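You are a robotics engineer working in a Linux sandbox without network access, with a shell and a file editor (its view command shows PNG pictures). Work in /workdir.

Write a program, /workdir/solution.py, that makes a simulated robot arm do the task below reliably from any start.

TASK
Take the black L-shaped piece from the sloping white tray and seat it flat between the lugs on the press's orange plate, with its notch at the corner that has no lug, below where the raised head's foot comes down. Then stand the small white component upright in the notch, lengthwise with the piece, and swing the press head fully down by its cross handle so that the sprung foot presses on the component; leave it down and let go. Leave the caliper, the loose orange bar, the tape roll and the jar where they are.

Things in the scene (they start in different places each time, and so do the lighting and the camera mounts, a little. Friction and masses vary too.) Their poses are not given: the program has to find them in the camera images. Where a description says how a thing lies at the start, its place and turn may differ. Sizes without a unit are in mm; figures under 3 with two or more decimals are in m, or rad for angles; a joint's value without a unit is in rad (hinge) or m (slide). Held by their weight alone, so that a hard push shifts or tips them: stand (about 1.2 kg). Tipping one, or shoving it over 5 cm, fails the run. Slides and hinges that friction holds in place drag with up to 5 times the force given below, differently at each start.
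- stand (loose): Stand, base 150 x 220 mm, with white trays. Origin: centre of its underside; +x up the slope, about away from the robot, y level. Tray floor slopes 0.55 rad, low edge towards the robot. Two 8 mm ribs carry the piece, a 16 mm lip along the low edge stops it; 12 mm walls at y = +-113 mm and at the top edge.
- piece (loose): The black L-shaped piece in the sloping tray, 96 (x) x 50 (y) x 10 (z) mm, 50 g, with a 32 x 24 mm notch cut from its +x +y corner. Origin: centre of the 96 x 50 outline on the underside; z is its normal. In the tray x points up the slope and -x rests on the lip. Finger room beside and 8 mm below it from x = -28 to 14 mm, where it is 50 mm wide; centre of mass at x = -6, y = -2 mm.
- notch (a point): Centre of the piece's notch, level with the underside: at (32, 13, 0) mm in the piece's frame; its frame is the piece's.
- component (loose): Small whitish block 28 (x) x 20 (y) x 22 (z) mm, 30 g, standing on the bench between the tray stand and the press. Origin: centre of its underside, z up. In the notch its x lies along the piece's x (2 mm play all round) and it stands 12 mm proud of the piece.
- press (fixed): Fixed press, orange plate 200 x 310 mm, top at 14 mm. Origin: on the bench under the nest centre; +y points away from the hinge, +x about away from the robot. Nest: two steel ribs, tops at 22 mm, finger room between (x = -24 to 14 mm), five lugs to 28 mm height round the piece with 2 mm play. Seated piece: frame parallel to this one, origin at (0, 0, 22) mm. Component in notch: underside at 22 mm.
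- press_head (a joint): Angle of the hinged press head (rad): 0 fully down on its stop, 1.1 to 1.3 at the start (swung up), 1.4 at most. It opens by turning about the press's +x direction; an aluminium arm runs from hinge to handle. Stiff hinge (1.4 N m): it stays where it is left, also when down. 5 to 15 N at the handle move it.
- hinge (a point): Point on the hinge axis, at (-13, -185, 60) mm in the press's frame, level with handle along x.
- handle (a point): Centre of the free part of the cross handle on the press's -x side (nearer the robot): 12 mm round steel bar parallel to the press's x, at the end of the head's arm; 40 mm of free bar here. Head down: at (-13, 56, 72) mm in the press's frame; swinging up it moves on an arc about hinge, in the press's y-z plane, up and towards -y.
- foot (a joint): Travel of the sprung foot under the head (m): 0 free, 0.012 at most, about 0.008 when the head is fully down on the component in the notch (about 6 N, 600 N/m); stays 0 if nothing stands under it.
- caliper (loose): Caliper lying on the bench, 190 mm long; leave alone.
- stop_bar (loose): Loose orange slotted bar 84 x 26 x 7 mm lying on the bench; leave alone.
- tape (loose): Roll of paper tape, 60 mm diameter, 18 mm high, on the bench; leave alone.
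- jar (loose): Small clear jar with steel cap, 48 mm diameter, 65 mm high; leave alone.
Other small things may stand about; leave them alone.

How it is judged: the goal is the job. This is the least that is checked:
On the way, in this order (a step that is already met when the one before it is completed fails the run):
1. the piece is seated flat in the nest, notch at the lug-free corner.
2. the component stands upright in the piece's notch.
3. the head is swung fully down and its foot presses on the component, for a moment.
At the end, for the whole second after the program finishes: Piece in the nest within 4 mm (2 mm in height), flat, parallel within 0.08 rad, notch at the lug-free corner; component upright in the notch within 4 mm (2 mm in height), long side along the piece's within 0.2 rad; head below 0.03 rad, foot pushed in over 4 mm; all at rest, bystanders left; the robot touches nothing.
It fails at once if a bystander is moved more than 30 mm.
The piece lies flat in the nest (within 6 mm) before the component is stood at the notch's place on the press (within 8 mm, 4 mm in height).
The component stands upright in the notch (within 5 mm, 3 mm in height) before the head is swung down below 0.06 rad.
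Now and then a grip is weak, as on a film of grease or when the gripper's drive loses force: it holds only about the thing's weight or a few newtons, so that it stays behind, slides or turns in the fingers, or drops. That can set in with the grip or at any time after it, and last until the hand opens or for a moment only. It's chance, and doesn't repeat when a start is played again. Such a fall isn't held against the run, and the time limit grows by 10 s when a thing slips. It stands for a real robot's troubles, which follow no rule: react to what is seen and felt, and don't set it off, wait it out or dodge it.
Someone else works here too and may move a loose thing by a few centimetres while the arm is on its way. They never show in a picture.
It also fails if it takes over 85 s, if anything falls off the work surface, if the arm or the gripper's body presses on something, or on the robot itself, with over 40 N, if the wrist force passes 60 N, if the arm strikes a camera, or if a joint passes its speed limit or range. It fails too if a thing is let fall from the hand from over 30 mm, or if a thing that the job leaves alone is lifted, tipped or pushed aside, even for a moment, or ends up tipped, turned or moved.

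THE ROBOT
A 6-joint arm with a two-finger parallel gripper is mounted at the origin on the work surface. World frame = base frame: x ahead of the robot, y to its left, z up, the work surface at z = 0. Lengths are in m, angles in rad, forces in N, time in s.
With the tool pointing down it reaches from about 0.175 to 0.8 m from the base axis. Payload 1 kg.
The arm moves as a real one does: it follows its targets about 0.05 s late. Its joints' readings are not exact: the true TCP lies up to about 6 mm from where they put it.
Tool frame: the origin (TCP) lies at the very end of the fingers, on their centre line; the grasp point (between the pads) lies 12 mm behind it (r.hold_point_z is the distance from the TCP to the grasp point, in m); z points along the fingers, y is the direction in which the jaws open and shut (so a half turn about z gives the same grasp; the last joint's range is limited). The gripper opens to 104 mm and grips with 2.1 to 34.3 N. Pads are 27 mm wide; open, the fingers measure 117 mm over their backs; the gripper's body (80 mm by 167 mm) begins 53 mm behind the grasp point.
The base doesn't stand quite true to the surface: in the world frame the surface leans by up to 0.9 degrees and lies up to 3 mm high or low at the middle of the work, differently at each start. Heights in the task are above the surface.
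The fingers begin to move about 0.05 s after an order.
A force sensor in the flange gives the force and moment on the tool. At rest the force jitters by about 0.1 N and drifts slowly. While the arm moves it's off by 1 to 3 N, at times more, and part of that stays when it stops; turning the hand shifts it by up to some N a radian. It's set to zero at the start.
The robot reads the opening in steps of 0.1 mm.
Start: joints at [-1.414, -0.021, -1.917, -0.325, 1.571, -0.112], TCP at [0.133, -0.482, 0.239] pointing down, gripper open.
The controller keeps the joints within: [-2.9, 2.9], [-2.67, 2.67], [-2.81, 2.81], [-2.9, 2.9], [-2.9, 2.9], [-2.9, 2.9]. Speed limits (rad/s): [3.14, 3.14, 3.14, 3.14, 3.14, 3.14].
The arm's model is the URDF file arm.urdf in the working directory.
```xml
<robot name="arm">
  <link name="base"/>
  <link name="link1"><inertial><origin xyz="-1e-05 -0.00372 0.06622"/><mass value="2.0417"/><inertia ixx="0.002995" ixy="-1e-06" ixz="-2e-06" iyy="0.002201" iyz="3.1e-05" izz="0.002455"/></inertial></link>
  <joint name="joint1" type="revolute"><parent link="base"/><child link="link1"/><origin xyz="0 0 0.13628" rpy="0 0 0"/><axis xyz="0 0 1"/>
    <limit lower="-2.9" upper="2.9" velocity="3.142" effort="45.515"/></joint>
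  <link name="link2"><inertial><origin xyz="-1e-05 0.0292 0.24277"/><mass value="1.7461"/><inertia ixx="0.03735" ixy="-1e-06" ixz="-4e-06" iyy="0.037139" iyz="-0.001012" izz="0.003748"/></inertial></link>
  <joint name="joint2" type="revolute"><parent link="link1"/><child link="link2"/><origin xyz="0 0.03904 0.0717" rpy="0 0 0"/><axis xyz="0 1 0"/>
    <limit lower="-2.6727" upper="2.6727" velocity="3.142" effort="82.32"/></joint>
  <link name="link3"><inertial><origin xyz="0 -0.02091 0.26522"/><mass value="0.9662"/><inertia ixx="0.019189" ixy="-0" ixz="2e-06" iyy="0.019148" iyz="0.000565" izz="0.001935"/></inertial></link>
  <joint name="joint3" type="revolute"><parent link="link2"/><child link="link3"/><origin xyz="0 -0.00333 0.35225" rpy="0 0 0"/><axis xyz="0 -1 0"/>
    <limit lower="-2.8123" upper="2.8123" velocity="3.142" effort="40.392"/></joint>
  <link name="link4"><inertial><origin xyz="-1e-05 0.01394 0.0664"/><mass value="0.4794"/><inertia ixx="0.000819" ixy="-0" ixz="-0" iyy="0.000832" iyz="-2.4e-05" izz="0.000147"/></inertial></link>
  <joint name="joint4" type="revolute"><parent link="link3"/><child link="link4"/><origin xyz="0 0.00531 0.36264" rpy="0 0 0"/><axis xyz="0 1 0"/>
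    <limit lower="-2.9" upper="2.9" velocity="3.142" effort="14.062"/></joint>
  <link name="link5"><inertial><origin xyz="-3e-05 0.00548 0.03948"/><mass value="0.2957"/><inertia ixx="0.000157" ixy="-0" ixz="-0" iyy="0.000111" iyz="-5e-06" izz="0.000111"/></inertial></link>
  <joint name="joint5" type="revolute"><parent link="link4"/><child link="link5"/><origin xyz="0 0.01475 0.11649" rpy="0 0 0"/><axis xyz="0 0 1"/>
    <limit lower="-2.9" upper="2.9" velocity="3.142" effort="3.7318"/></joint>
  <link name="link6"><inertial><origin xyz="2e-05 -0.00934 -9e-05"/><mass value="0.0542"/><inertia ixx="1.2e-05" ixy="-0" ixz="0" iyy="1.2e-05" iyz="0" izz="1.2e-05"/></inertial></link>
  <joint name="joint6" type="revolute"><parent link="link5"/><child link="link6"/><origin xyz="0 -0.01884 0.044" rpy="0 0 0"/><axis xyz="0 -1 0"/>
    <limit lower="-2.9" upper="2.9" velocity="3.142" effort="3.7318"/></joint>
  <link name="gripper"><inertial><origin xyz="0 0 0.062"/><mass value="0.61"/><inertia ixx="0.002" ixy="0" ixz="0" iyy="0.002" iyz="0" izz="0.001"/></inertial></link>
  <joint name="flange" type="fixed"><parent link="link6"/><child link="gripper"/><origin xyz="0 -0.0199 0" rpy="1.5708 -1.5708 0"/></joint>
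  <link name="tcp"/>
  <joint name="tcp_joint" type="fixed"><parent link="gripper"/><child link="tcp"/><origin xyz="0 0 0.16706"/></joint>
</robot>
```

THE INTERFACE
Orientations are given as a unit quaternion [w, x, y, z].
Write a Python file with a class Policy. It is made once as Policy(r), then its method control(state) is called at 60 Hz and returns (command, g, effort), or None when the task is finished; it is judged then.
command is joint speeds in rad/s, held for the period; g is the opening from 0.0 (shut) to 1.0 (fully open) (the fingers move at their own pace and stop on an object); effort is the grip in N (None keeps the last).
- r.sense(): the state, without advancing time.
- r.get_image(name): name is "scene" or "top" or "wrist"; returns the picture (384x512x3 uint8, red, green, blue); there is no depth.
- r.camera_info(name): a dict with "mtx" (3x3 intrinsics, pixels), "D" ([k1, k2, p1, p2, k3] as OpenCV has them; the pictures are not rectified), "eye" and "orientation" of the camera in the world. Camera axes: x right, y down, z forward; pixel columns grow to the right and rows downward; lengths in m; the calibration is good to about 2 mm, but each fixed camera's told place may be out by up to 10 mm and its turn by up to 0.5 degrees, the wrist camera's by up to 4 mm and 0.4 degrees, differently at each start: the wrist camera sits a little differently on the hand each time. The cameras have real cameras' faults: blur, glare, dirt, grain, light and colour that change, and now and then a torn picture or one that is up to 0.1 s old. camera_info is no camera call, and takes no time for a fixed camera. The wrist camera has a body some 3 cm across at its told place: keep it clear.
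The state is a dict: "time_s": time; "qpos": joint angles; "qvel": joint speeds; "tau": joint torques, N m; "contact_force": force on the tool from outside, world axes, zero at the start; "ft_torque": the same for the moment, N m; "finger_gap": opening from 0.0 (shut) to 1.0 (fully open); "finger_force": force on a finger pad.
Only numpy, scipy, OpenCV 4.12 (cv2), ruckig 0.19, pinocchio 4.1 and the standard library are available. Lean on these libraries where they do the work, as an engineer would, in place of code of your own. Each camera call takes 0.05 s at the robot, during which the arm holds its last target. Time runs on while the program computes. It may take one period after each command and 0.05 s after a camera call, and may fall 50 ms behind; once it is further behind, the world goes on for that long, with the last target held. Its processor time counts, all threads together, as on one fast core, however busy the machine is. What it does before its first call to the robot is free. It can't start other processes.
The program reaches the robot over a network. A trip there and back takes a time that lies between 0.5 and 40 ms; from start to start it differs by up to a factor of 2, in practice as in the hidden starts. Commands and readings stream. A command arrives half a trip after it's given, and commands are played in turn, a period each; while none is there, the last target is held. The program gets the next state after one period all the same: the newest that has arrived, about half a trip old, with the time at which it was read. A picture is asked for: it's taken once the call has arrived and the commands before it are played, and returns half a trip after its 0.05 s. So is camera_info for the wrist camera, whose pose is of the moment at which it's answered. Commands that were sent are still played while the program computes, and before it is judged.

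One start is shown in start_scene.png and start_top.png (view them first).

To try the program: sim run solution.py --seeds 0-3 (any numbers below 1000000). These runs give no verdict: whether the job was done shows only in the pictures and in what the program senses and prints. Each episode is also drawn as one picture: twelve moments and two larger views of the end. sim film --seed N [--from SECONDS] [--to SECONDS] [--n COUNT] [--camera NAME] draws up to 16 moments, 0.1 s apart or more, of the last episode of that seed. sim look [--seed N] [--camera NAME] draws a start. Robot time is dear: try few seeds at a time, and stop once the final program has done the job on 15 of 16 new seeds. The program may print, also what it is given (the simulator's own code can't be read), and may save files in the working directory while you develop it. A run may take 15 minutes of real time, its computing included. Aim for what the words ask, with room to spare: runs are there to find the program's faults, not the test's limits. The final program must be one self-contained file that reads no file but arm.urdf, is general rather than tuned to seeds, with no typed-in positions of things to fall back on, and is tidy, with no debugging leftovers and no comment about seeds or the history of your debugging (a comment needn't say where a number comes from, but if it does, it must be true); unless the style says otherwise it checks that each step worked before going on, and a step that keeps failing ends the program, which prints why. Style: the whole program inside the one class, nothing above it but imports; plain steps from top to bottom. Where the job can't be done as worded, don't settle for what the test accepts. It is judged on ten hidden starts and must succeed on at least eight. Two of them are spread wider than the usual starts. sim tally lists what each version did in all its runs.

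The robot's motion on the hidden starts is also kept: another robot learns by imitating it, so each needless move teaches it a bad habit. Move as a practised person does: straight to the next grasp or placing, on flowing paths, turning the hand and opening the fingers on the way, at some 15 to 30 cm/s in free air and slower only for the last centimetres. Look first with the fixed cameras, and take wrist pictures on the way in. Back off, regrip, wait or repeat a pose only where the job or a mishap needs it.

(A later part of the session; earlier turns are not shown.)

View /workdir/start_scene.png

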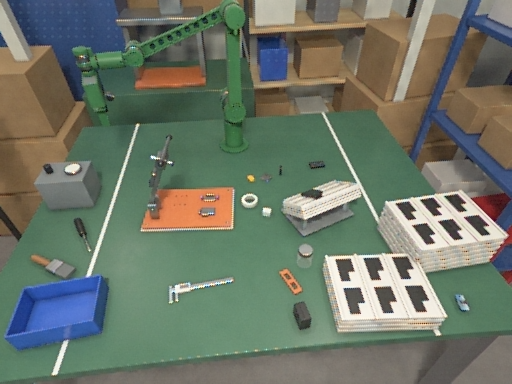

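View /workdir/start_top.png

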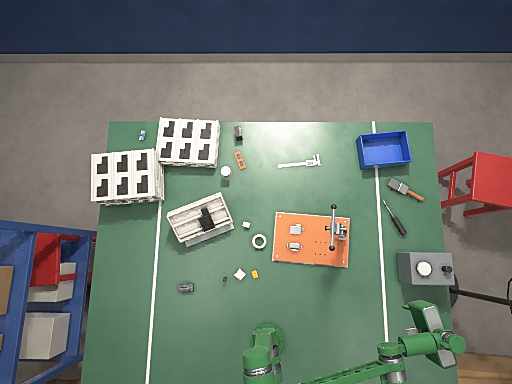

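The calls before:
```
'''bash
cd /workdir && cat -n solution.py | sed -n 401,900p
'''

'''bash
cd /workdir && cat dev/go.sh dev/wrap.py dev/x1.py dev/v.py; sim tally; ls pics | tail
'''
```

```text
   401	        if quality < 0.6:  # it may have slid or swung between the pads
   402	            guesses = []
   403	            for drop, swing in itertools.product((-0.003, 0, 0.003, 0.006), np.arange(-0.6, 0.61, 0.12)):
   404	                grip = view.hand @ self.frame(z=0.005 - drop, pitch=swing) @ self.frame(z=-0.005)
   405	                guesses += self.search([near], thing.detail, grip @ thing.held, (0.015, 0.015), 0.0015, count=1)
   406	            guesses.sort(key=lambda guess: -guess[1])
   407	            slipped = self.best_fit([near], thing.detail, guesses[:6], [0.003, 0.003, 0.002, 0.04, 0.04, 0.02], 3)
   408	            if slipped[1] > quality + 0.12:
   409	                pose, quality = slipped
   410	        if quality < 0.4:
   411	            return False
   412	        thing.held = np.linalg.inv(view.hand) @ pose
   413	        return self.locate_press(self.hiding(self.past_hand(view), pose, thing.shape[0][1]))
   414	
   415	    def check_placed(self, view, thing):
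   416	        """Measures the thing that was let go against the press."""
   417	        view = self.past_hand(view)
   418	        behind = self.hiding(view, self.target(thing), thing.shape[0][1])
   419	        self.locate_press(self.hiding(behind, self.press @ self.seat, self.piece.shape[0][1]))
   420	        if thing is self.piece:
   421	            view = self.hiding(view, self.press, self.lug_surrounds)
   422	        target = self.target(thing)
   423	        x, y, _, yaw = self.offset(target, view.hand @ thing.held)[:4]
   424	        guess = target @ self.frame(x, y, 0, yaw)
   425	        thing.pose, quality = self.fit([view], thing.detail, guess, [0.003, 0.003, 0.0015, 0.01, 0.01, 0.05], 4)
   426	        thing.lost = quality < 0.4
   427	        if thing is self.piece:
   428	            flat, _ = self.refine(view, thing, guess, [0.001, 0.001, 0.0002, 0.002, 0.002, 0.01])
   429	            self.seat = np.linalg.inv(self.press) @ flat
   430	        x, y, z, yaw = self.offset(target, thing.pose)[:4]
   431	        return not thing.lost and max(abs(x), abs(y)) < 0.003 and z < 0.0033 and abs(np.sin(yaw)) < thing.askew
   432	
   433	    def search_surfaces(self, view, thing):
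   434	        view = self.past_hand(view)
   435	        x, y, _, yaw = self.coords(view.hand)[:4]
   436	        turns = np.arange(0, 2 * np.pi if thing is self.piece else np.pi, 0.16)
   437	        guesses = []
   438	        for height in (0, 0.02):
   439	            guesses += self.search([view], thing.shape, self.frame(x, y, height, yaw), (0.15, 0.16), 0.005, turns, 3)
   440	        if thing is self.piece:
   441	            guesses += self.search([view], thing.shape, self.stand @ self.tray_in_stand, (0.04, 0.1), 0.004,
   442	                                   np.arange(-0.6, 0.61, 0.12), 2)
   443	        pose, quality = self.best_fit([view], thing.shape, guesses, [0.01, 0.01, 0.008, 0.03, 0.03, 0.2])
   444	        if quality > 0.5:
   445	            thing.pose = pose
   446	        return quality > 0.5
   447	
   448	    def locate_handle(self, view):
   449	        """Measures the head's angle, and how far the handle is from where the arm reckons it to be."""
   450	        view, guesses = self.past_hand(view), []
   451	        for angle in self.angle + np.array([-0.08, 0, 0.08, 0.16]):
   452	            guesses += self.search([view], self.handle_shape, self.handle(angle), (0.012, 0.01), 0.002, count=1)
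   453	        guesses.sort(key=lambda guess: -guess[1])
   454	        pose, quality = self.best_fit([view], self.handle_shape, guesses[:2], [0.004, 0.01, 0.004, 0.001, 0.01, 0.01])
   455	        if quality < 0.4:
   456	            return False
   457	        self.angle = self.head_angle(self.press, pose)
   458	        self.handle_error = (pose - self.handle(self.angle))[:3, 3]
   459	        return True
   460	
   461	    def head_angle(self, press, handle):
   462	        _, y, z = self.offset(press, handle)[:3]
   463	        return np.arctan2(z - 0.06, y + 0.185) - self.HANDLE_RISE
   464	
   465	    # ------------------------------------------------------------------ moving
   466	
   467	    def hand(self, q=None):
   468	        """The hand's pose for these joint angles, or as read from the robot."""
   469	        pin.framesForwardKinematics(self.model, self.data, np.array(self.state["qpos"]) if q is None else q)
   470	        return self.data.oMf[self.tcp].homogeneous @ self.FLIP
   471	
   472	    def aim(self):
   473	        """The pose that the hand was last sent to."""
   474	        return self.hand(self.q)
   475	
   476	    def gap(self):
   477	        return self.state["finger_gap"] * self.OPENING
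   478	
   479	    @staticmethod
   480	    def near(angle, other):
   481	        return other + (angle - other + np.pi) % (2 * np.pi) - np.pi
   482	
   483	    def command(self, hand):
   484	        """One period's command that takes the hand to this pose, within the joints' limits."""
   485	        q, tool = self.q, hand @ self.FLIP
   486	        for _ in range(2):
   487	            error = pin.log6(np.linalg.inv(self.hand(q) @ self.FLIP) @ tool).vector
   488	            jacobian = pin.computeFrameJacobian(self.model, self.data, q, self.tcp)
   489	            q = q + jacobian.T @ np.linalg.solve(jacobian @ jacobian.T + 1e-5 * np.eye(6), error)
   490	        q = np.clip(q, self.model.lowerPositionLimit + 0.04, self.model.upperPositionLimit - 0.04)
   491	        speeds = (q - self.q) / self.DT
   492	        speeds /= max(1.0, np.abs(speeds).max() / 2.4)
   493	        self.q = self.q + speeds * self.DT
   494	        return speeds, self.opening / self.OPENING, self.effort
   495	
   496	    def wait(self, seconds):
   497	        for _ in range(round(seconds / self.DT)):
   498	            yield np.zeros(6), self.opening / self.OPENING, self.effort
   499	
   500	    def grip(self, effort=25.0):
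   501	        self.opening, self.effort = 0.0, effort
   502	        yield from self.wait(0.15)
   503	        for _ in range(30):
   504	            before = self.gap()
   505	            yield from self.wait(0.05)
   506	            if before - self.gap() < 0.0003:
   507	                break
   508	
   509	    def release(self, opening):
   510	        self.opening = opening
   511	        for _ in range(40):
   512	            if self.gap() > opening - 0.008:
   513	                break
   514	            yield from self.wait(self.DT)
   515	
   516	    def curve(self, poses):
   517	        """A smooth path from the present aim to the last pose, drawn towards the others: 6 coordinates
   518	        at many points, and the distance along it, in which a turn of 1 rad counts as 0.2 m."""
   519	        knots = np.array([self.coords(pose) for pose in [self.aim(), *poses]])
   520	        knots[:, 3] = self.near(knots[:, 3], np.arctan2(knots[:, 1], knots[:, 0]))
   521	        degree = min(2, len(knots) - 1)
   522	        spline = BSpline(np.r_[[0] * degree, np.linspace(0, 1, len(knots) - degree + 1), [1] * degree], knots, degree)
   523	        points = spline(np.linspace(0, 1, 400))
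   524	        steps = np.linalg.norm(np.diff(points, axis=0) * [1, 1, 1, 0.2, 0.2, 0.2], axis=1)
   525	        return points, np.r_[0, np.cumsum(steps + 1e-9)]
   526	
   527	    def timing(self, length, speed, creep=0.0):
   528	        """Distances along a path, period by period, the last stretch at a crawl; and a brake to pull."""
   529	        planner, now, out = ruckig.Ruckig(1, self.DT), ruckig.InputParameter(1), ruckig.OutputParameter(1)
   530	        now.max_velocity, now.max_acceleration, now.max_jerk = [speed], [0.8], [2.6]
   531	
   532	        def brake():
   533	            now.control_interface, now.target_velocity = ruckig.ControlInterface.Velocity, [0.0]
   534	            now.max_acceleration, now.max_jerk = [1.5], [15.0]
   535	
   536	        stages = [(length - creep, 0.025)] if 0 < creep < length - 0.004 else []
   537	        for position, velocity in stages + [(length, 0.0)]:
   538	            if creep and not velocity:
   539	                now.max_velocity = [0.025]
   540	            now.target_position, now.target_velocity = [position], [velocity]
   541	            result = ruckig.Result.Working
   542	            while result == ruckig.Result.Working:
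   543	                result = planner.update(now, out)
   544	                out.pass_to_input(now)
   545	                yield out.new_position[0], brake
   546	
   547	    def upset(self, rest, axis, touch, holding):
   548	        """"lost" if the held width is gone; "touch" if the hand is pushed back along the axis by more
   549	        than touch newtons, or any way by 15."""
   550	        push = self.force - rest
   551	        if push @ axis > touch or np.linalg.norm(push) > 15:
   552	            return "touch"
   553	        if holding and self.gap() < holding - 0.004:
   554	            return "lost"
   555	        return None
   556	
   557	    def move(self, poses, speed=0.28, touch=15.0, holding=None, opening=None):
   558	        """Follows a curve and tells how it ended. The fingers go to opening once the hand is on its way."""
   559	        points, distance = self.curve(poses)
   560	        rest, ending = self.force.copy(), "there"
   561	        for s, brake in self.timing(distance[-1], speed):
   562	            upset = self.upset(rest, self.aim()[:3, 2], touch, holding)
   563	            if upset == "touch":
   564	                yield self.command(self.hand())
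   565	                return upset
   566	            if upset and ending == "there":
   567	                ending, self.lost_at = upset, self.hand()
   568	                brake()
   569	            if opening and s > min(0.025, distance[-1] / 2):
   570	                self.opening = opening
   571	            yield self.command(self.frame(*(np.interp(s, distance, column) for column in points.T)))
   572	        return ending
   573	
   574	    def travel(self, goal, **options):
   575	        """Lifts away along the fingers and goes to the goal, arching no higher than obstacles demand."""
   576	        start = self.aim()
   577	        length = np.linalg.norm((goal - start)[:3, 3])
   578	        lift = start @ self.frame(z=min(0.05, 0.6 * length) if start[2, 3] < 0.15 else 0.0)
   579	        if length < 0.1:
   580	            return (yield from self.move([lift, goal], **options))
   581	        a, b = self.coords(lift), self.coords(goal)
   582	        a[3], b[3] = (self.near(p[3], np.arctan2(p[1], p[0])) for p in (a, b))
   583	        routes = []
   584	        for rise in np.arange(0.01, 0.22, 0.035):
   585	            middle = (a + b) / 2 * [1, 1, 1, 1, 0.5, 1] + [0, 0, rise, 0, 0, 0]
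   586	            poses = [lift, self.frame(*middle), goal]
   587	            points, distance = self.curve(poses)
   588	            samples = points[np.searchsorted(distance, np.arange(0.05, distance[-1] - 0.02, 0.035))]
   589	            room = self.clearance([self.frame(*p) for p in samples], self.gap())
   590	            routes.append((min(room, 0.02) - 0.02 * rise, poses))
   591	            if room > 0.02:
   592	                break
   593	        return (yield from self.move(max(routes, key=lambda route: route[0])[1], **options))
   594	
   595	    def home_in(self, goal, axis, straight, speed, touch, holding=None):
   596	        """Swoops onto the line along the axis through the goal and follows its last straight stretch
   597	        slowly. Tells how it ended."""
   598	        start, rest = self.offset(goal, self.aim()), self.force.copy()
   599	        up = goal[:3, :3].T @ axis
   600	        height = start[:3] @ up
   601	        aside = np.r_[start[:3] - height * up, start[3:]]
   602	        straight = min(straight, 0.7 * height)
   603	        swoop = max(0.5, np.sqrt(12 * np.linalg.norm(aside[:3])), 1.1 * np.abs(aside[3:]).max())
   604	        total = swoop + straight / speed + 0.05
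   605	        descent = CubicHermiteSpline([0, swoop, total - 0.1, total], [height, straight, 0.05 * speed, 0], [0, -speed, -speed, 0])
   606	        outward = np.r_[goal[:2, 3], 0] / np.hypot(*goal[:2, 3])
   607	        drift = trim = 0.0
   608	        across = outward - (outward @ axis) * axis
   609	        for t in np.minimum(np.arange(self.DT, total + 0.1, self.DT), total):
   610	            upset = self.upset(rest, axis, touch, holding)
   611	            if upset:
   612	                self.lost_at = self.hand()
   613	                yield self.command(self.hand())
   614	                return upset
   615	            coords = aside * (1 - betainc(3, 5, min(t / (swoop + 0.25), 1)))
   616	            coords[:3] += descent(t) * up
   617	            hand = goal @ self.frame(*coords)
   618	            # The base joint coasts about in its play; a slight swing of the wrist takes that out at the fingertips.
   619	            play = self.state["qpos"][0] + 0.08 * self.state["qvel"][0] - self.q[0]
   620	            drift += 0.35 * (min(t / swoop, 1) ** 2 * np.clip(play, -0.006, 0.006) * np.hypot(*goal[:2, 3]) - drift)
   621	            hand[:3, :3] = pin.exp3(-drift / 0.187 * outward) @ hand[:3, :3]
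   622	            if t > swoop:  # the other joints lag unequally, which shows along the arm's reach
   623	                trim += 4.0 * self.DT * (self.hand() - goal)[:3, 3] @ across
   624	            hand[:3, 3] -= drift * np.cross([0, 0, 1], outward) + trim * across
   625	            yield self.command(hand)
   626	        return "there"
   627	
   628	    # ------------------------------------------------------------------ shapes
   629	
   630	    def describe_things(self):
   631	        """A shape is a list of (colour mix, convex solids); its outlines are matched to pictures."""
   632	        box, disc = self.box, self.disc
   633	        self.piece = SimpleNamespace(
   634	            name="piece", shape=[(self.DARK, [box(-48, 16, -25, 25, 0, 10), box(16, 48, -25, 1, 0, 10)])],
   635	            turns=np.arange(-0.3, 0.31, 0.1), sure=0.55, rise=0.004, standoff=0.065, slack=0.024, hover=(0, 0.015, 0.03), drop=0.0027, askew=0.06)
   636	        self.block = SimpleNamespace(
   637	            name="component", shape=[(self.ANY, [box(-13.75, 13.75, -9.75, 9.75, z, 21.75)]) for z in (0.25, 21.75)],
   638	            turns=np.arange(12) * np.pi / 12, sure=0.68, rise=0.0012, standoff=0.05, slack=0.018, hover=(0.003, 0.003, 0.026), drop=0.005, askew=0.16)
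   639	        # The piece's glossy sides mirror what lies below, so close up its top and its lower front edges are matched.
   640	        self.piece.detail = [(self.ANY, [box(-47.8, 15.8, -24.8, 24.8, 10, 10), box(15, 47.8, -24.8, 0.8, 10, 10)]),
   641	                             (self.ANY, [np.array([(15.8, 24, 0), (15.8, 2, 0)]) / 1000,
   642	                                         np.array([(47.8, 0, 0), (47.8, -24, 0)]) / 1000])]
   643	        self.block.detail = self.block.shape
   644	        self.far_block_shape = [(self.WHITE, [box(-14, 14, -10, 10, 6, 22)])]
   645	        self.tape_shape = [(self.WHITE, [disc(0, 0, 18, 30)]), (self.DARK, [disc(0, 0, 18, 19)])]
   646	        self.jar_shape = [(self.WHITE, [disc(0, 0, 65, 24)])]
   647	
   648	        self.plate_shape = [(self.ORANGE, [box(-100, 100, -225, 85, 14, 14)])]
   649	        ribs = [box(14, 48, -23.5, 23.5, 22, 22), box(-44, -24, -22, 22, 22, 22)]
   650	        lugs = [box(*xy, 28, 28) for xy in ((50, 56, -21, 1), (31, 45, -33, -27), (-56, -50, -15, 15),
   651	                                            (-46, -32, -33, -27), (-46, -32, 27, 33))]
   652	        self.lug_surrounds = [lug + 0.003 * np.sign((lug - lug.mean(0)).round(6)) for lug in lugs]
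   653	        bolts = [disc(x, y, 16, 5) for x in (-85, 85) for y in (-210, 70)]
   654	        holes = [disc(x, y, 14, 2.7) for x in (-10, -60) for y in (-90, -110, -130)]
   655	        self.press_shape = self.plate_shape + [(self.STEEL, ribs + lugs + bolts), (self.DARK, holes)]
   656	
   657	        # The handle's frame: x along the bar as in the press's frame, y the way it swings up.
   658	        ball = np.vstack([disc(0, 0, 10.1 * np.sin(a), 10.1 * np.cos(a)) for a in np.linspace(-1.4, 1.4, 9)])
   659	        bar = [np.array([(x, 6 * s, 0) for x in xs]) / 1000 for xs in ((-26, 8), (58, 90)) for s in (1, -1)]
   660	        self.handle_shape = [(self.DARK, [ball + [-0.038, 0, 0], ball + [0.102, 0, 0]]), (self.HUE, bar)]
   661	
   662	        # The tray's frame is that of a piece lying midway between its side walls.
   663	        self.tray_in_stand = self.frame(-0.005, 0, 0.093, pitch=-self.SLOPE)
   664	        self.tray_box, self.base_box = box(-54, 74, -116, 116, -38, 4), box(-75, 75, -110, 110, 0, 6)
   665	        self.tray_shape = [(self.WHITE, [self.tray_box])]
   666	        self.tray_sides = [np.array([(-50, 116 * s, 4), (70, 116 * s, 4)][::s]) / 1000 for s in (1, -1)]
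   667	        self.stand_shape = [(self.WHITE, [self.carry(self.tray_in_stand, self.tray_box), self.base_box])]
   668	
   669	        # Points on the gripper's body and the wrist camera, for keeping clear of things.
   670	        grid = np.mgrid[-40:40:7j, -84:84:13j, 64:160:8j].reshape(3, -1).T / 1000
   671	        outer = ((grid == grid.min(0)) | (grid == grid.max(0))).any(1)
   672	        self.body = np.vstack([grid[outer], box(58, 93, -39, -4, 130, 165)])
   673	
   674	        # Edges of the fully open hand as the wrist camera sees them, each with the hand on its right.
   675	        lines = [[(26.5, 20, 90), (26.5, -40, 90)]]
   676	        for s in (1, -1):
   677	            lines += [line[::s] for line in ([(12, 52 * s, 1.8), (-12, 52 * s, 1.8)],
   678	                                             [(-12.8, 52 * s, 4), (-12.8, 52 * s, 38)],
   679	                                             [(12.2, 61.3 * s, 50), (12.1, 58.6 * s, 3)])]
   680	        self.finger_lines = [np.array(line) / 1000 for line in lines]
   681	
   682	    def hand_solids(self, gap):
   683	        """What hides the wrist camera's view: the body, the nearer finger and the farther one."""
   684	        solids = [self.box(-25, 27, -90, 90, 90, 100)]
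   685	        for s in (-1, 1):
   686	            y = s * gap * 500
   687	            solids += [self.box(-13, 14, y + 2 * s, y + 35 * s, 64, 80),
   688	                       np.vstack([self.box(-13, 13, y, y + 6.5 * s, 1, 42), self.box(-13, 13, y + 3 * s, y + 11 * s, 64, 64)])]
   689	        return solids
   690	
   691	    @staticmethod
   692	    def box(x0, x1, y0, y1, z0, z1):
   693	        return np.array(list(itertools.product((x0, x1), (y0, y1), (z0, z1)))) / 1000
   694	
   695	    @staticmethod
   696	    def disc(x, y, z, radius):
   697	        a = np.linspace(0, 2 * np.pi, 16, endpoint=False)
   698	        return np.c_[x + radius * np.cos(a), y + radius * np.sin(a), np.full(16, z)] / 1000
   699	
   700	    @staticmethod
   701	    def frame(x=0.0, y=0.0, z=0.0, yaw=0.0, pitch=0.0, roll=0.0):
   702	        pose = np.eye(4)
   703	        pose[:3, :3] = pin.rpy.rpyToMatrix(roll, pitch, yaw)
   704	        pose[:3, 3] = x, y, z
   705	        return pose
   706	
   707	    @staticmethod
   708	    def coords(pose):
   709	        """x, y, z, yaw, pitch, roll of a pose."""
   710	        return np.r_[pose[:3, 3], pin.rpy.matrixToRpy(pose[:3, :3])[::-1]]
   711	
   712	    def offset(self, base, pose):
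   713	        return self.coords(np.linalg.inv(base) @ pose)
   714	
   715	    @staticmethod
   716	    def carry(pose, points):
   717	        return points @ pose[:3, :3].T + pose[:3, 3]
   718	
   719	    # ------------------------------------------------------------------ vision
   720	
   721	    def picture(self, name):
   722	        """A rectified picture and its noise level."""
   723	        image, info = self.r.get_image(name), self.lens[name]
   724	        matrix = np.array(info["mtx"])
   725	        if name not in self.maps:
   726	            self.maps[name] = cv2.initUndistortRectifyMap(matrix, np.array(info["D"]), None, matrix,
   727	                                                          image.shape[1::-1], cv2.CV_32FC1)
   728	        image = cv2.remap(image, *self.maps[name], cv2.INTER_LINEAR, borderMode=cv2.BORDER_REPLICATE)
   729	        rgb = cv2.GaussianBlur(image.astype(np.float32), (0, 0), 0.6)
   730	        noise = 1.5 * np.median(np.abs(rgb[::8, 2::8] - rgb[::8, ::8]))
   731	        return SimpleNamespace(rgb=rgb, noise=noise, matrix=matrix, pose=self.told_pose(info), cover=[], layers={})
   732	
   733	    @staticmethod
   734	    def told_pose(info):
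   735	        pose = np.eye(4)
   736	        pose[:3, :3] = Rotation.from_quat(info["orientation"], scalar_first=True).as_matrix()
   737	        pose[:3, 3] = info["eye"]
   738	        return pose
   739	
   740	    @staticmethod
   741	    def projector(view, pose):
   742	        return view.matrix @ (np.linalg.inv(view.pose) @ pose)[:3]
   743	
   744	    @staticmethod
   745	    def project(projector, points):
   746	        h = points @ projector[:, :3].T + projector[:, 3]
   747	        return h[..., :2] / np.maximum(h[..., 2:], 0.02)
   748	
   749	    def sides(self, projector, solid):
   750	        """The sides of a solid's outline: end points in space, start pixels, lengths, outward normals."""
   751	        uv = self.project(projector, solid)
   752	        if len(solid) == 2:
   753	            a, b = [0], [1]
   754	        else:
   755	            a = cv2.convexHull(uv.astype(np.float32), returnPoints=False).ravel()
   756	            b = np.roll(a, -1)
   757	        along = uv[b] - uv[a]
   758	        length = np.linalg.norm(along, axis=1) + 1e-9
   759	        return solid[a], solid[b], uv[a], length, along[:, ::-1] * [1, -1] / length[:, None]
   760	
   761	    @staticmethod
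   762	    def within(sides, uv, margin):
   763	        _, _, start, _, normal = sides
   764	        return (uv @ normal.T - (start * normal).sum(1) < margin).all(1)
   765	
   766	    def outline(self, projector, solids, step):
   767	        """Points every few pixels along the solids' joint outline, and its normals in the picture."""
   768	        hulls = [self.sides(projector, solid) for solid in solids]
   769	        points, normals = [], []
   770	        for a, b, _, length, normal in hulls:
   771	            ends = np.cumsum(length)
   772	            count = max(4, int(ends[-1] / step))
   773	            s = (np.arange(count) + 0.5) * ends[-1] / count
   774	            k = np.searchsorted(ends, s)
   775	            points.append(b[k] + (a[k] - b[k]) * ((ends[k] - s) / length[k])[:, None])
   776	            normals.append(normal[k])
   777	        points, normals = np.vstack(points), np.vstack(normals)
   778	        beside = self.project(projector, points) + 1.5 * normals
   779	        free = np.ones(len(points), bool)
   780	        for hull in hulls:
   781	            if len(hull[0]) > 2:
   782	                free &= ~self.within(hull, beside, 0)
   783	        return points[free], normals[free]
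   784	
   785	    def hiding(self, view, pose, solids):
   786	        """The view, with these solids in front of whatever is looked for."""
   787	        projector = self.projector(view, pose)
   788	        return SimpleNamespace(**{**vars(view), "cover": view.cover + [self.sides(projector, s) for s in solids]})
   789	
   790	    @staticmethod
   791	    def contrast(view, mix, inner, outer, blend=cv2.INTER_LINEAR):
   792	        """How much more the inner pixels stand out than the outer ones."""
   793	        if id(mix) not in view.layers:
   794	            view.layers[id(mix)] = cv2.transform(view.rgb, mix)
   795	        inner, outer = (cv2.remap(view.layers[id(mix)], np.float32(uv), None, blend, borderMode=cv2.BORDER_REPLICATE)
   796	                        for uv in (inner, outer))
   797	        step = inner - outer
   798	        return step if len(mix) == 1 else np.sqrt(cv2.transform(step * step, np.ones((1, 3))))
   799	
   800	    def search(self, views, shape, centre, span, cell, turns=(0.0,), count=3):
   801	        """The likeliest poses on a grid in centre's x-y plane, each with its score, the best first."""
   802	        xs, ys = (cell * np.arange(-round(s / cell), round(s / cell) + 1) for s in span)
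   803	        shifts = np.stack(np.meshgrid(xs, ys, indexing="ij"), -1).reshape(-1, 2)
   804	        score = np.zeros((len(turns), len(shifts)))
   805	        for view, (k, turn) in itertools.product(views, enumerate(turns)):
   806	            flat, turned = self.projector(view, centre), self.projector(view, centre @ self.frame(yaw=turn))
   807	            width = max(1.3, 0.9 * cell * view.matrix[0, 0] / (flat[2] @ np.r_[shape[0][1][0].mean(0), 1]))
   808	            moved = np.float32(flat[:, :2] @ shifts.T)
   809	            found = []
   810	            for mix, solids in shape:
   811	                points, normals = self.outline(turned, solids, max(width, self.size(turned, solids) / 10))
   812	                h = np.float32(turned[:, :3] @ points.T + turned[:, 3:])[..., None] + moved[:, None]
   813	                uv, across = h[:2] / h[2], np.float32(width * normals.T[..., None])
   814	                step = self.contrast(view, mix, cv2.merge(list(uv - across)), cv2.merge(list(uv + across)), cv2.INTER_NEAREST)
   815	                found.append(step / (np.abs(step) + np.float32(15 + 2 * view.noise)))
   816	            found = np.vstack(found)
   817	            score[k] += (found.mean(0) - 0.5 * found.std(0)) / len(views)
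   818	        grid = score.reshape(len(turns), len(xs), len(ys))
   819	        peaks = np.flatnonzero(grid == maximum_filter(grid, (5, 3, 3)))
   820	        best = np.unravel_index(peaks[np.argsort(-score.flat[peaks])[:count]], score.shape)
   821	        return [(centre @ self.frame(*shifts[i], yaw=turns[k]), score[k, i]) for k, i in zip(*best)]
   822	
   823	    def size(self, projector, solids):
   824	        return np.ptp(self.project(projector, np.vstack(solids)), axis=0).max()
   825	
   826	    def edges(self, view, mix, solids, pose, reach):
   827	        """For each visible outline point: how far out its edge lies (pixels), how strong it is,
   828	        and how the point moves with the pose. Also the number of points, hidden ones included."""
   829	        projector = self.projector(view, pose)
   830	        points, normals = self.outline(projector, solids, 3.0)
   831	        uv, total = self.project(projector, points), len(points)
   832	        seen = ((uv > 4) & (uv < np.array(view.rgb.shape[1::-1]) - 5)).all(1)
   833	        for hull in view.cover:
   834	            seen &= ~self.within(hull, uv, 2.5)
   835	        if not seen.any():
   836	            return np.zeros(0), np.zeros(0), np.zeros((0, 6)), total
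   837	        points, normals, uv = points[seen], normals[seen], uv[seen]
   838	        s = np.arange(-reach - 0.5, reach + 0.6, 0.5)
   839	        line = uv[:, None] + normals[:, None] * s[:, None]
   840	        step = self.contrast(view, mix, line - 0.8 * normals[:, None], line + 0.8 * normals[:, None])
   841	        k, rows = (step * (1 - 0.4 * (s / s[-1]) ** 2))[:, 1:-1].argmax(1) + 1, np.arange(len(uv))
   842	        before, peak, after = step[rows, k - 1], step[rows, k], step[rows, k + 1]
   843	        gap = s[k] + np.clip(0.25 * (after - before) / np.maximum(2 * peak - before - after, 1e-6), -0.5, 0.5)
   844	        depth = points @ projector[2, :3] + projector[2, 3]
   845	        slope = (normals @ projector[:2, :3] - (normals * uv).sum(1)[:, None] * projector[2, :3]) / depth[:, None]
   846	        return gap, peak / (4 + 2 * view.noise), np.c_[slope, np.cross(points, slope)], total
   847	
   848	    def fit(self, views, shape, guess, spread, reach=6):
   849	        """Pulls the shape's outline onto the pictures' edges. spread is the guess's uncertainty along
   850	        and about its own axes. Returns the pose and the share of the outline that lies on an edge."""
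   851	        pose, stiffness = guess, 1 / np.r_[spread, 0.3] ** 2
   852	        for reach in (reach, max(reach // 2, 2), max(reach // 3, 2), 2):
   853	            parts = [self.edges(view, mix, solids, pose, reach) for view in views for mix, solids in shape]
   854	            gap, strength, jacobian = (np.concatenate([part[i] for part in parts]) for i in range(3))
   855	            jacobian = np.c_[jacobian, np.ones(len(gap))]  # the last unknown: blur fattens the outline
   856	            strayed = np.r_[pin.log6(np.linalg.inv(guess) @ pose).vector, 0]
   857	            miss = gap
   858	            for scale in (reach, reach / 2, reach / 3, reach / 3):
   859	                weighted = jacobian.T * np.clip(strength, 0, 1) ** 2 / (1 + (miss / scale) ** 2) ** 2
   860	                change = np.linalg.solve(weighted @ jacobian + np.diag(stiffness), weighted @ gap - stiffness * strayed)
   861	                miss = gap - jacobian @ change
   862	            pose = pose @ pin.exp6(change[:6]).homogeneous
   863	        expected = max(len(gap), 0.5 * min(sum(part[3] for part in parts), 200))
   864	        return pose, ((np.abs(miss) < 0.9) & (strength > 1)).sum() / expected
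   865	
   866	    def best_fit(self, views, shape, guesses, spread, reach=6):
   867	        return max((self.fit(views, shape, guess, spread, reach) for guess, _ in guesses), key=lambda found: found[1])
   868	
   869	    def refine(self, view, thing, guess, spread):
   870	        """A close fit from a good guess. Edges that lie side by side are told apart by trying several starts."""
   871	        starts = [(guess @ self.frame(x), None) for x in (0, -0.0015, 0.0015)]
   872	        return self.best_fit([view], thing.detail, starts, spread, 2)
```

```text
#!/bin/bash
cd /workdir; cat solution.py dev/wrap.py $EXTRA > dev/dbg.py; rm -f data/run_*.pkl
sim run dev/dbg.py --seeds $1 > dev/out.txt
awk '/^seed .*: /{s=$2; sub(":","",s)} /TAG/{system("mv data/run_"$2".pkl data/r"s".pkl"); next} !/printed:/{print}' dev/out.txt | tee -a dev/all.txt


import pickle as _pk, time as _tm, copy as _cp
_P = Policy
class Policy(_P):
    def __init__(s, r):
        s.log=[]; s.pics=[]; s.fits=[]; s.t0=0
        class R:
            def __getattr__(_, n): return getattr(r, n)
            def get_image(_, n):
                im=r.get_image(n); s.pics.append((n,im,s.state['time_s'])); return im
        super().__init__(R())
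    def picture(s,n):
        v=super().picture(n); v.k=len(s.pics)-1; return v
    def fit(s,views,shape,guess,spread,reach=6):
        o=super().fit(views,shape,guess,spread,reach)
        s.fits.append(dict(k=views[0].k,cam=views[0].pose.copy(),hand=getattr(views[0],'hand',None),shape=shape,guess=guess,pose=o[0],q=o[1],gap=s.gap(),spread=spread)); return o
    def name(s,shape):
        for n,v in vars(s).items():
            if v is shape or getattr(v,'shape',None) is shape or getattr(v,'detail',None) is shape: return n
        return '?'
    def retake(s,reader,*a):
        def rd(v,*a):
            t=_tm.process_time(); n=len(s.fits); ok=reader(v,*a); best={}
            for f in s.fits[n:]:
                k=s.name(f['shape']); f['name']=k; f['reader']=reader.__name__
                if k not in best or f['q']>best[k]['q']: best[k]=f
            txt=' '.join(f"{k}:{f['q']:.2f}" for k,f in best.items())
            if reader.__name__=='check_placed': txt+=' off '+str((s.offset(s.target(a[0]),a[0].pose)*1000).round(1))
            if reader.__name__=='locate_in_hand': txt+=' held '+str((s.coords(a[0].held)*1000).round(1))
            if reader.__name__=='locate': txt+=' moved '+str((s.offset(old,a[0].pose)*1000).round(0))
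            if reader.__name__=='locate_handle': txt+=f' angle {olda:.3f}->{s.angle:.3f} err {(getattr(s,"handle_error",np.zeros(3))*1000).round(1)}'
            print(f"[{s.state['time_s']:.1f}] #{v.k} {reader.__name__} {bool(ok)} {txt} cpu {_tm.process_time()-t:.2f}")
            return ok
        old=getattr(a[0],'pose',None) if a else None; olda=s.angle
        return (yield from super().retake(rd,*a))
    def home_in(s,goal,axis,**k):
        g=super().home_in(goal,axis,**k); seen=False
        while True:
            try: c=next(g)
            except StopIteration as e:
                print(f"      home_in {e.value} at6 {at if seen else None} end {(s.offset(goal,s.hand())*1000)[:4].round(1)}"); return e.value
            o=s.offset(goal,s.hand())
            if not seen and o[2]<.0068: seen=True; at=(o*1000)[[0,1,3]].round(1)
            yield c
    def control(s, st):
        np.set_printoptions(suppress=True,linewidth=200)
        try: o=super().control(st)
        except Exception:
            import traceback; print(traceback.format_exc()); o=None
        s.log.append(np.r_[st['time_s'],s.q,st['qpos'],st['contact_force'],st['finger_gap'],st['finger_force'],st['tau']])
        if o is None:
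            keep={k:getattr(s,k,None) for k in ('mount','press','stand','tape','jar','angle','seat')}
            tag=_tm.time_ns(); print('TAG',tag)
            _pk.dump(dict(log=np.array(s.log),pics=s.pics,fits=s.fits,lens=s.lens,**keep),open(f'/workdir/data/run_{tag}.pkl','wb'))
        return o

_Q=Policy
class Policy(_Q):
    def probe(s,v,tag):
        near=s.hiding(v,v.hand,s.hand_solids(s.gap())[:3]); g=s.piece.pose if tag!='lifted' else v.hand@s.piece.held
        T,q=s.fit([near],s.piece.shape,g,[.003,.002,.004,.004,.004,.02],4)
        tr=s.stand@s.tray_in_stand; T2,q2=s.fit([s.hiding(s.past_hand(v),T,s.piece.shape[0][1])],s.tray_shape,tr,[.004,.004,.004,.005,.005,.02])
        print(tag,'expected',(s.offset(v.hand,g)*1000).round(1),'seen',(s.offset(v.hand,T)*1000).round(1),round(q,2),'tray',(s.offset(tr,T2)*1000).round(1),round(q2,2)); return True
    def grip(s,*a):
        yield from s.retake(s.probe,'open'); yield from super().grip(*a); yield from s.retake(s.probe,'shut')
    def transfer(s,t):
        yield from s.pick(t); yield from s.place(t); raise RuntimeError('probe end')
import sys; sys.path.insert(0,'/workdir')
from t1 import *
import solution
def view(p,d,k,cam=None):
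    p.r.d={d['pics'][k][0]:[d['pics'][k][1]]}; v=p.picture(d['pics'][k][0]); v.k=k
    f=[f for f in d['fits'] if f['k']==k]
    if f: v.pose=f[0]['cam']; v.hand=f[0]['hand']; p.state=dict(finger_gap=f[0]['gap']/.104)
    return v
def opened(seed):
    d=load(f'r{seed}'); p=solution.Policy(R({})); p.lens=d['lens']
    for k in ('mount','press','stand','tape','jar','angle','seat'): setattr(p,k,d[k])
    return p,d
def sheet(seed,ks=None,f=2,crop=(slice(None),slice(None))):
    p,d=opened(seed); out=[]
    for k in ks or range(3,len(d['pics'])):
        best={}
        for x in d['fits']:
            if x['k']==k and 'name' in x and (x['name'] not in best or x['q']>best[x['name']]['q']): best[x['name']]=x
        im=draw(p,view(p,d,k),[(x['shape'],x['pose']) for x in best.values()],f,.7)[crop].copy()
        cv2.putText(im,f"s{seed} #{k} "+' '.join(f"{n[:6]} {x['q']:.2f}" for n,x in best.items()),(5,18),0,.6,(255,255,0),2); out.append(im)
    return out
def trace(seed,name='b',t0=0,t1=99):
    L=load(f'r{seed}')['log']; L=L[(L[:,0]>t0)&(L[:,0]<t1)]; t=L[:,0]
    pc=np.array([fk(q)[:3,3] for q in L[:,1:7]]); pm=np.array([fk(q)[:3,3] for q in L[:,7:13]])
    plot(name,t,[('pos',pm),('speed',np.linalg.norm(np.gradient(pm,t,axis=0),axis=1)),('err mm',np.clip((pm-pc)*1000,-3,3)),('F',L[:,13:16]),('gap mm, finger force',L[:,16:18]*[104,1]),('tau5 tau6',L[:,22:24]),('q',L[:,7:13])])
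if __name__=='__main__':
    s=int(sys.argv[1]); ks=[int(a) for a in sys.argv[2:]]
    save('a',grid(sheet(s,ks),2) if ks else grid(sheet(s,None,1),4)); trace(s)
version 1, dev/probe0.py: 2 runs, on seeds 0-1; peak wrist force 0 N, highest fall 0 mm, largest shift of a thing to be left alone 0 mm
version 2, dev/probe0.py: 22 runs, on seeds 2-23; peak wrist force 0 N, highest fall 0 mm, largest shift of a thing to be left alone 0 mm
version 3, dev/survey.py: 1 runs, on seeds 7; peak wrist force 3 N, highest fall 0 mm, largest shift of a thing to be left alone 0 mm
version 4, dev/dbg.py: 1 runs, on seeds 7; peak wrist force 33 N, highest fall 0 mm, largest shift of a thing to be left alone 0 mm
version 5, dev/dbg.py: 4 runs, on seeds 0-3; peak wrist force 30 N, highest fall 1 mm, largest shift of a thing to be left alone 0 mm
version 6, dev/dbg.py: 8 runs, on seeds 3-10; peak wrist force 31 N, highest fall 0 mm, largest shift of a thing to be left alone 0 mm
version 7, dev/dbg.py: 3 runs, on seeds 5-6,10; peak wrist force 5 N, highest fall 0 mm, largest shift of a thing to be left alone 0 mm
version 8, dev/dbg.py: 8 runs, on seeds 5-6,11-16; peak wrist force 30 N, highest fall 0 mm, largest shift of a thing to be left alone 0 mm
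The program as it stands hasn't run.
look_10.png
look_2.png
look_3.png
look_4.png
look_5.png
look_6.png
look_7.png
look_8.png
look_9.png
part_0_7.png
```

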